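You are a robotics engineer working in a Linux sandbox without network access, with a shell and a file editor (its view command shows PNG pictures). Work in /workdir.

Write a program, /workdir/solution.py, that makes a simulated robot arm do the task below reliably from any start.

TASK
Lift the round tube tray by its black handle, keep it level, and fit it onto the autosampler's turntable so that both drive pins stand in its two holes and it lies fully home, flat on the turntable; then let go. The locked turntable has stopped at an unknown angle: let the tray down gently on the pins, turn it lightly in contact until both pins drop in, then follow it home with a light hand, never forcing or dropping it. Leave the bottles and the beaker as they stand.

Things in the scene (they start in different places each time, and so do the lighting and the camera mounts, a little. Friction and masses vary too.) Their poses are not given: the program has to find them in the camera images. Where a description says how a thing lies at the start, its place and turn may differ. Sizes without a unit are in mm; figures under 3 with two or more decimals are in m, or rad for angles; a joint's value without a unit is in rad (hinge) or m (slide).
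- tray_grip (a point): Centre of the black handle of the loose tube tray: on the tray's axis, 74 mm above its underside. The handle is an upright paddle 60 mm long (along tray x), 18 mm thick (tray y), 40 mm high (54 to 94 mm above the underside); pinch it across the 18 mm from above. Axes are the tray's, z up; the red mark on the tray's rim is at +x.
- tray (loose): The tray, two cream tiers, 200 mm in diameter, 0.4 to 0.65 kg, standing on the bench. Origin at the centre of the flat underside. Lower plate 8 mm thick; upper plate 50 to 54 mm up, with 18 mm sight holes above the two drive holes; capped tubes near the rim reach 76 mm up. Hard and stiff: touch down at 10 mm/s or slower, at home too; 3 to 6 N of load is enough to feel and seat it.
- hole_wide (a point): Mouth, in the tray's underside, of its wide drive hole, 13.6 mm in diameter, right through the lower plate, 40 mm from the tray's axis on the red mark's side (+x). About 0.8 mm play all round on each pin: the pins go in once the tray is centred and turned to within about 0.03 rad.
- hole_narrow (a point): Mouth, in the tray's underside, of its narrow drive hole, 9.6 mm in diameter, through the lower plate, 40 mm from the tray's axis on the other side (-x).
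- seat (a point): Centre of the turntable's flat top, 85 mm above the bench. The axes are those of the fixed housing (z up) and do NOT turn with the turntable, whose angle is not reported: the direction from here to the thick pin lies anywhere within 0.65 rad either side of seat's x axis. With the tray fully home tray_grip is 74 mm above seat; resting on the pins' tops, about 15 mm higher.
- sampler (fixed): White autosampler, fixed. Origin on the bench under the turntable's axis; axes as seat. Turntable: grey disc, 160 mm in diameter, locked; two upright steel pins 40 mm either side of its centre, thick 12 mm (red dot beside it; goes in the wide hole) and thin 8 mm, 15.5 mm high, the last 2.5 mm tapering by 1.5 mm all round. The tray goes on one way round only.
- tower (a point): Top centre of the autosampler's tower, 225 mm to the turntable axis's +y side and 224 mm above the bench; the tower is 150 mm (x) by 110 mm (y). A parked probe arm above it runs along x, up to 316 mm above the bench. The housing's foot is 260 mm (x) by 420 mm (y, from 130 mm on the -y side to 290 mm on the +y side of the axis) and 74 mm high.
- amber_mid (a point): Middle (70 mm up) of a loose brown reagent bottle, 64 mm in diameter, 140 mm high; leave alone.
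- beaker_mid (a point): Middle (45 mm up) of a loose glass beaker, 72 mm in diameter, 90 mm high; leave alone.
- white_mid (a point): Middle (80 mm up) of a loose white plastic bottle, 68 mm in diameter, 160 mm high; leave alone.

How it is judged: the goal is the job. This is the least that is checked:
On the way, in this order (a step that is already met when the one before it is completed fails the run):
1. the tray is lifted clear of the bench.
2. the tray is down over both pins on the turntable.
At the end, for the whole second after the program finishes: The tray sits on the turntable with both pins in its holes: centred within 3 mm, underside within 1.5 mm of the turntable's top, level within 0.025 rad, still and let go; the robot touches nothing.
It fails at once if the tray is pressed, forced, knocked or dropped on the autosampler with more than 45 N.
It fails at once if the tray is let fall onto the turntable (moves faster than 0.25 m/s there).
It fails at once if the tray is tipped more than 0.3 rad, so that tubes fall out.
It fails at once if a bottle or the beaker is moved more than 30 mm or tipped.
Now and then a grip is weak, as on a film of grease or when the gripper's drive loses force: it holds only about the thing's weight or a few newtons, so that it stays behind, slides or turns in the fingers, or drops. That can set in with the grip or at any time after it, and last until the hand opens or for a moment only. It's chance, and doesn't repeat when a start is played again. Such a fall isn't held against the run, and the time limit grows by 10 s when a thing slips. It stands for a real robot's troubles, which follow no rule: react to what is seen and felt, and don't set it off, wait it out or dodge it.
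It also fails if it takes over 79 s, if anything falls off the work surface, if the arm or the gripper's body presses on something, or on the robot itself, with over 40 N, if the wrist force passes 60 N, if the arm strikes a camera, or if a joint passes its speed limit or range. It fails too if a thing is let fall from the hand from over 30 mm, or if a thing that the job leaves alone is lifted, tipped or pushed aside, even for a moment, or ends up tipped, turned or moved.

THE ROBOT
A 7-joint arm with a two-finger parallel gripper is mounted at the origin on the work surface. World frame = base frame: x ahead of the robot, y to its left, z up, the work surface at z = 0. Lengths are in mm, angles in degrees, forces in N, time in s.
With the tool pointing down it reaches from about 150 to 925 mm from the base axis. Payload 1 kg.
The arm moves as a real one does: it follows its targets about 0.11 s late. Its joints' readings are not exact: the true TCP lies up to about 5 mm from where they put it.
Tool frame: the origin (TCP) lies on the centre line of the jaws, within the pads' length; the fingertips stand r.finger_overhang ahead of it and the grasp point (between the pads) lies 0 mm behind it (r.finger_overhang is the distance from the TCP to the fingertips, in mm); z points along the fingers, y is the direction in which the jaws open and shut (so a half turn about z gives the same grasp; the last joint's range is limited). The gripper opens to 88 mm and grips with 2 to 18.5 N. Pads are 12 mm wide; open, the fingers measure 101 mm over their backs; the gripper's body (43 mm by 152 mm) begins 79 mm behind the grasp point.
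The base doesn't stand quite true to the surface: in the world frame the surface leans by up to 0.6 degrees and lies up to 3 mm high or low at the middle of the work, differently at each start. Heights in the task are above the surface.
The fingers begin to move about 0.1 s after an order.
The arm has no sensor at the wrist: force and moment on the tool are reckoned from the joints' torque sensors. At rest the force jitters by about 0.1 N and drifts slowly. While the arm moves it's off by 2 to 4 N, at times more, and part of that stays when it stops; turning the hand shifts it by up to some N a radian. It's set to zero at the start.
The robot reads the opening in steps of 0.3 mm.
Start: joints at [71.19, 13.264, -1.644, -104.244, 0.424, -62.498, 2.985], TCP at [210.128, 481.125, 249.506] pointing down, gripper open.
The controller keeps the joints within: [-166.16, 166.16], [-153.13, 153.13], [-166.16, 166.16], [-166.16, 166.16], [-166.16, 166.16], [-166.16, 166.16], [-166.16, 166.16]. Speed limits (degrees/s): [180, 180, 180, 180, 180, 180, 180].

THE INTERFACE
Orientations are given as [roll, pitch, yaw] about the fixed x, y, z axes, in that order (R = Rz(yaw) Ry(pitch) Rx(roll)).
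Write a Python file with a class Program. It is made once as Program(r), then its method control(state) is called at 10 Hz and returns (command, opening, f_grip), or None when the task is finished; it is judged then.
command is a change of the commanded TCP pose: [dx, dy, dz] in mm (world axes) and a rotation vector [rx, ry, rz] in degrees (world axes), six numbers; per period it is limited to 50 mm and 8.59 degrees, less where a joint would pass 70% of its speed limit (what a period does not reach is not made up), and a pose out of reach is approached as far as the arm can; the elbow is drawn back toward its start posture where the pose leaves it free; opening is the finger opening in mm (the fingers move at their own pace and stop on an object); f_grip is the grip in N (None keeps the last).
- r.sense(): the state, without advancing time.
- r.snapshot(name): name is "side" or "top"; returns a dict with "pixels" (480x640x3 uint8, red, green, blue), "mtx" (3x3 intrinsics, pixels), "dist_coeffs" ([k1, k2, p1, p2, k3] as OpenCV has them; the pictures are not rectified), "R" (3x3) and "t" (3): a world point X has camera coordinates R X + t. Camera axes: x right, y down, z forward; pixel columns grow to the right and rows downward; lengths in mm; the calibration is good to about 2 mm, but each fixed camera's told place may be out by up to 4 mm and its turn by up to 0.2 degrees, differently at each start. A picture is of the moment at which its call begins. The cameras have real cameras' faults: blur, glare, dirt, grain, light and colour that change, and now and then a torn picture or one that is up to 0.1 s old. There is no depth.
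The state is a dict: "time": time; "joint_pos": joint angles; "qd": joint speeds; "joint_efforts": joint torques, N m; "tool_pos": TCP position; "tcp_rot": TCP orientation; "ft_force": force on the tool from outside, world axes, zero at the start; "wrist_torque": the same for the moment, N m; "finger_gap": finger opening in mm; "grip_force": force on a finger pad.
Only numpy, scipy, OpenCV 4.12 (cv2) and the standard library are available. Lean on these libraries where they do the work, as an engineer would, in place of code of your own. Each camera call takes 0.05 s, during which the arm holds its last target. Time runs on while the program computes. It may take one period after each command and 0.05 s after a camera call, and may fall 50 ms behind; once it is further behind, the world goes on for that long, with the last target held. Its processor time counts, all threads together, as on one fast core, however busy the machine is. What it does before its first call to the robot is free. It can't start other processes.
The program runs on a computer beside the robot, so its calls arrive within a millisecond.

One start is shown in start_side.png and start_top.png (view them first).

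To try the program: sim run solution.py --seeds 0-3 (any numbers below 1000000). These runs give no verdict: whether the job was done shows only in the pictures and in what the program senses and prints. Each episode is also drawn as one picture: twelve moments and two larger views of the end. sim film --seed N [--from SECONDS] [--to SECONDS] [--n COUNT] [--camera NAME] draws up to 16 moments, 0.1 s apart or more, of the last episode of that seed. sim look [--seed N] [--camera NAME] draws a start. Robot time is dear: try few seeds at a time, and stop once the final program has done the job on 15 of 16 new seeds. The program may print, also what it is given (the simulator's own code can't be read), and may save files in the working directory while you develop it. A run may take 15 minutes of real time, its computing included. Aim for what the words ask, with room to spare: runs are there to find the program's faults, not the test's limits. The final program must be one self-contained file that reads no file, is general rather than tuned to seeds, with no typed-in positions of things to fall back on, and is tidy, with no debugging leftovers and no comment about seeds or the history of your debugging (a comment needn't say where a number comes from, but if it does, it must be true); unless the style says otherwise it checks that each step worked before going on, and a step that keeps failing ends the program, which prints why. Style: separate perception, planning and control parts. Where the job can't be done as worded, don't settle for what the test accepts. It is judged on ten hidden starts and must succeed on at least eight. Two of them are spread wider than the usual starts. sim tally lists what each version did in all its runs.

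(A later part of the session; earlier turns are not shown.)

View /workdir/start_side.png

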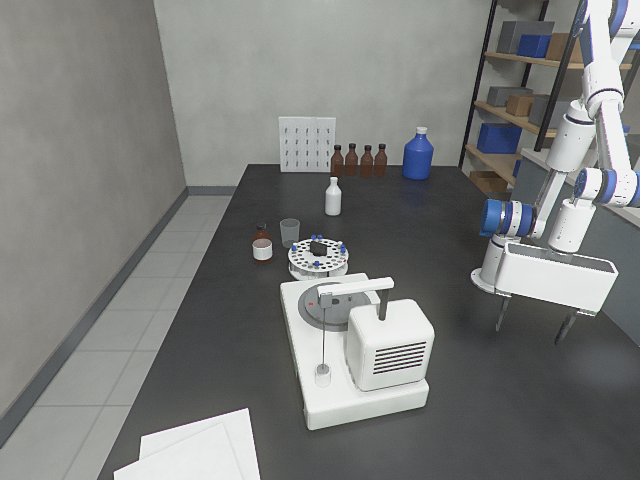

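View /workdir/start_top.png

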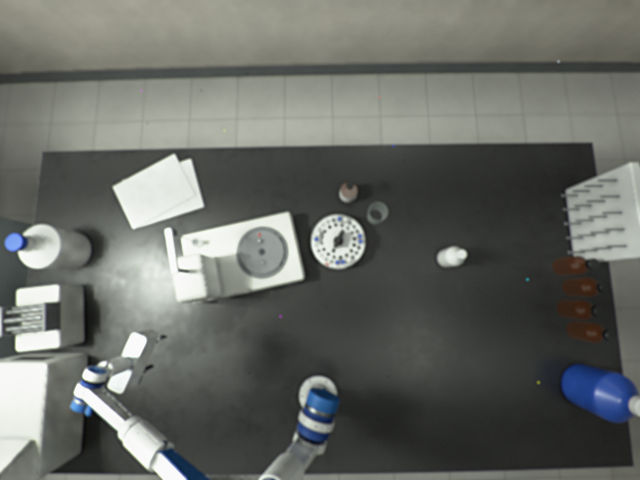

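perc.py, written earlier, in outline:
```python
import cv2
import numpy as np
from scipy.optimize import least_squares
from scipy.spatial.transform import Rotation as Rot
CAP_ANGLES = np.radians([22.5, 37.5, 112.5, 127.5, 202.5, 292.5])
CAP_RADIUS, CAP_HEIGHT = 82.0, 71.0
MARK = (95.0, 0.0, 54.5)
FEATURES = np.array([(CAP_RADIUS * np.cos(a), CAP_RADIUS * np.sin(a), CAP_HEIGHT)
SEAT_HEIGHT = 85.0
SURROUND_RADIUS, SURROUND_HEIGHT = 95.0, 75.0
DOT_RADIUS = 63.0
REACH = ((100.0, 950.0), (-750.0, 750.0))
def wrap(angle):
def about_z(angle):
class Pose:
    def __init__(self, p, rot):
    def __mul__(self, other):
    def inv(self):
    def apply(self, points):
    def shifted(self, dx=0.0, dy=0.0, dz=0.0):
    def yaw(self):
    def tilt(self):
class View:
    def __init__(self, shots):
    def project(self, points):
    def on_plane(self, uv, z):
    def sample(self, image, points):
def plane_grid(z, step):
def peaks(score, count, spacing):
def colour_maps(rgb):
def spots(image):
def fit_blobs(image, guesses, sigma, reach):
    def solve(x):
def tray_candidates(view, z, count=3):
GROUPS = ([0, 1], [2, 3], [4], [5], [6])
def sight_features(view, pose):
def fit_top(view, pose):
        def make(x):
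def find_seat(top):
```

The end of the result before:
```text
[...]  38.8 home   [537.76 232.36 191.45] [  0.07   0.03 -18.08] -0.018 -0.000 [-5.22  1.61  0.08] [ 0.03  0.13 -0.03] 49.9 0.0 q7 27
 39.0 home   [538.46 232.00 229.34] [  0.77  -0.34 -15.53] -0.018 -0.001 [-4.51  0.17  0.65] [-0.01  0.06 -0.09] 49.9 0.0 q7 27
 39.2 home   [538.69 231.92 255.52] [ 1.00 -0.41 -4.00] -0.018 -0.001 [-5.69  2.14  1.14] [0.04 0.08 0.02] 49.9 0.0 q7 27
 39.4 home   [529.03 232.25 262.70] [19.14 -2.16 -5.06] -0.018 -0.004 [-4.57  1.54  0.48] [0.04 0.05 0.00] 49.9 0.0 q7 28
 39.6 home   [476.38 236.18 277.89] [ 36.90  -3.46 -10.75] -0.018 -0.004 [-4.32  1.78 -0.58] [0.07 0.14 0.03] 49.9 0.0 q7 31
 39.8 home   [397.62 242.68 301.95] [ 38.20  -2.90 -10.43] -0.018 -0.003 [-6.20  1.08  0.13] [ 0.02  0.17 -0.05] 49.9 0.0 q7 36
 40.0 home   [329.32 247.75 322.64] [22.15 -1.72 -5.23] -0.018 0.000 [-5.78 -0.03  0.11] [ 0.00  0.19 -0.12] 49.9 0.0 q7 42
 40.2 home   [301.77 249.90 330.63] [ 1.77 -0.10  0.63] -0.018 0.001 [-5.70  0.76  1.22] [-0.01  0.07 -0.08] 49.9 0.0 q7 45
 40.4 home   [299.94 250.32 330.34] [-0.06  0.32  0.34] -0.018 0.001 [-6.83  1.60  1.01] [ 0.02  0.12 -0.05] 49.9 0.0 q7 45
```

View /workdir/pics/film_9_1.png

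```bash
cd /workdir; cat > v3.py <<'E'
from perc import *
import pickle,sys
log,shots=pickle.load(open(sys.argv[1],'rb'))[:2]
tiles=[]
for tag,st,d in shots[1:]:
    row=[]
    for c in ('top','side'):
        v=View(d[c]); p=st['tool_pos'] if tag!='end' else last
        u,w=v.project(p).astype(int)
        t=cv2.resize((v.rgb[max(w-55,0):w+55,u-55:u+55,::-1]*255).astype(np.uint8),(440,440),interpolation=cv2.INTER_CUBIC)
        cv2.putText(t,tag,(5,20),0,.7,(0,255,0),2); row.append(t)
    last=p; tiles.append(np.hstack(row))
if len(tiles)%2: tiles.append(tiles[0]*0)
cv2.imwrite('v.png',np.vstack([np.hstack(tiles[i:i+2]) for i in range(0,len(tiles),2)]))
E
python3 v3.py $(ls -t data/e_*|head -1)
```

View /workdir/v.png

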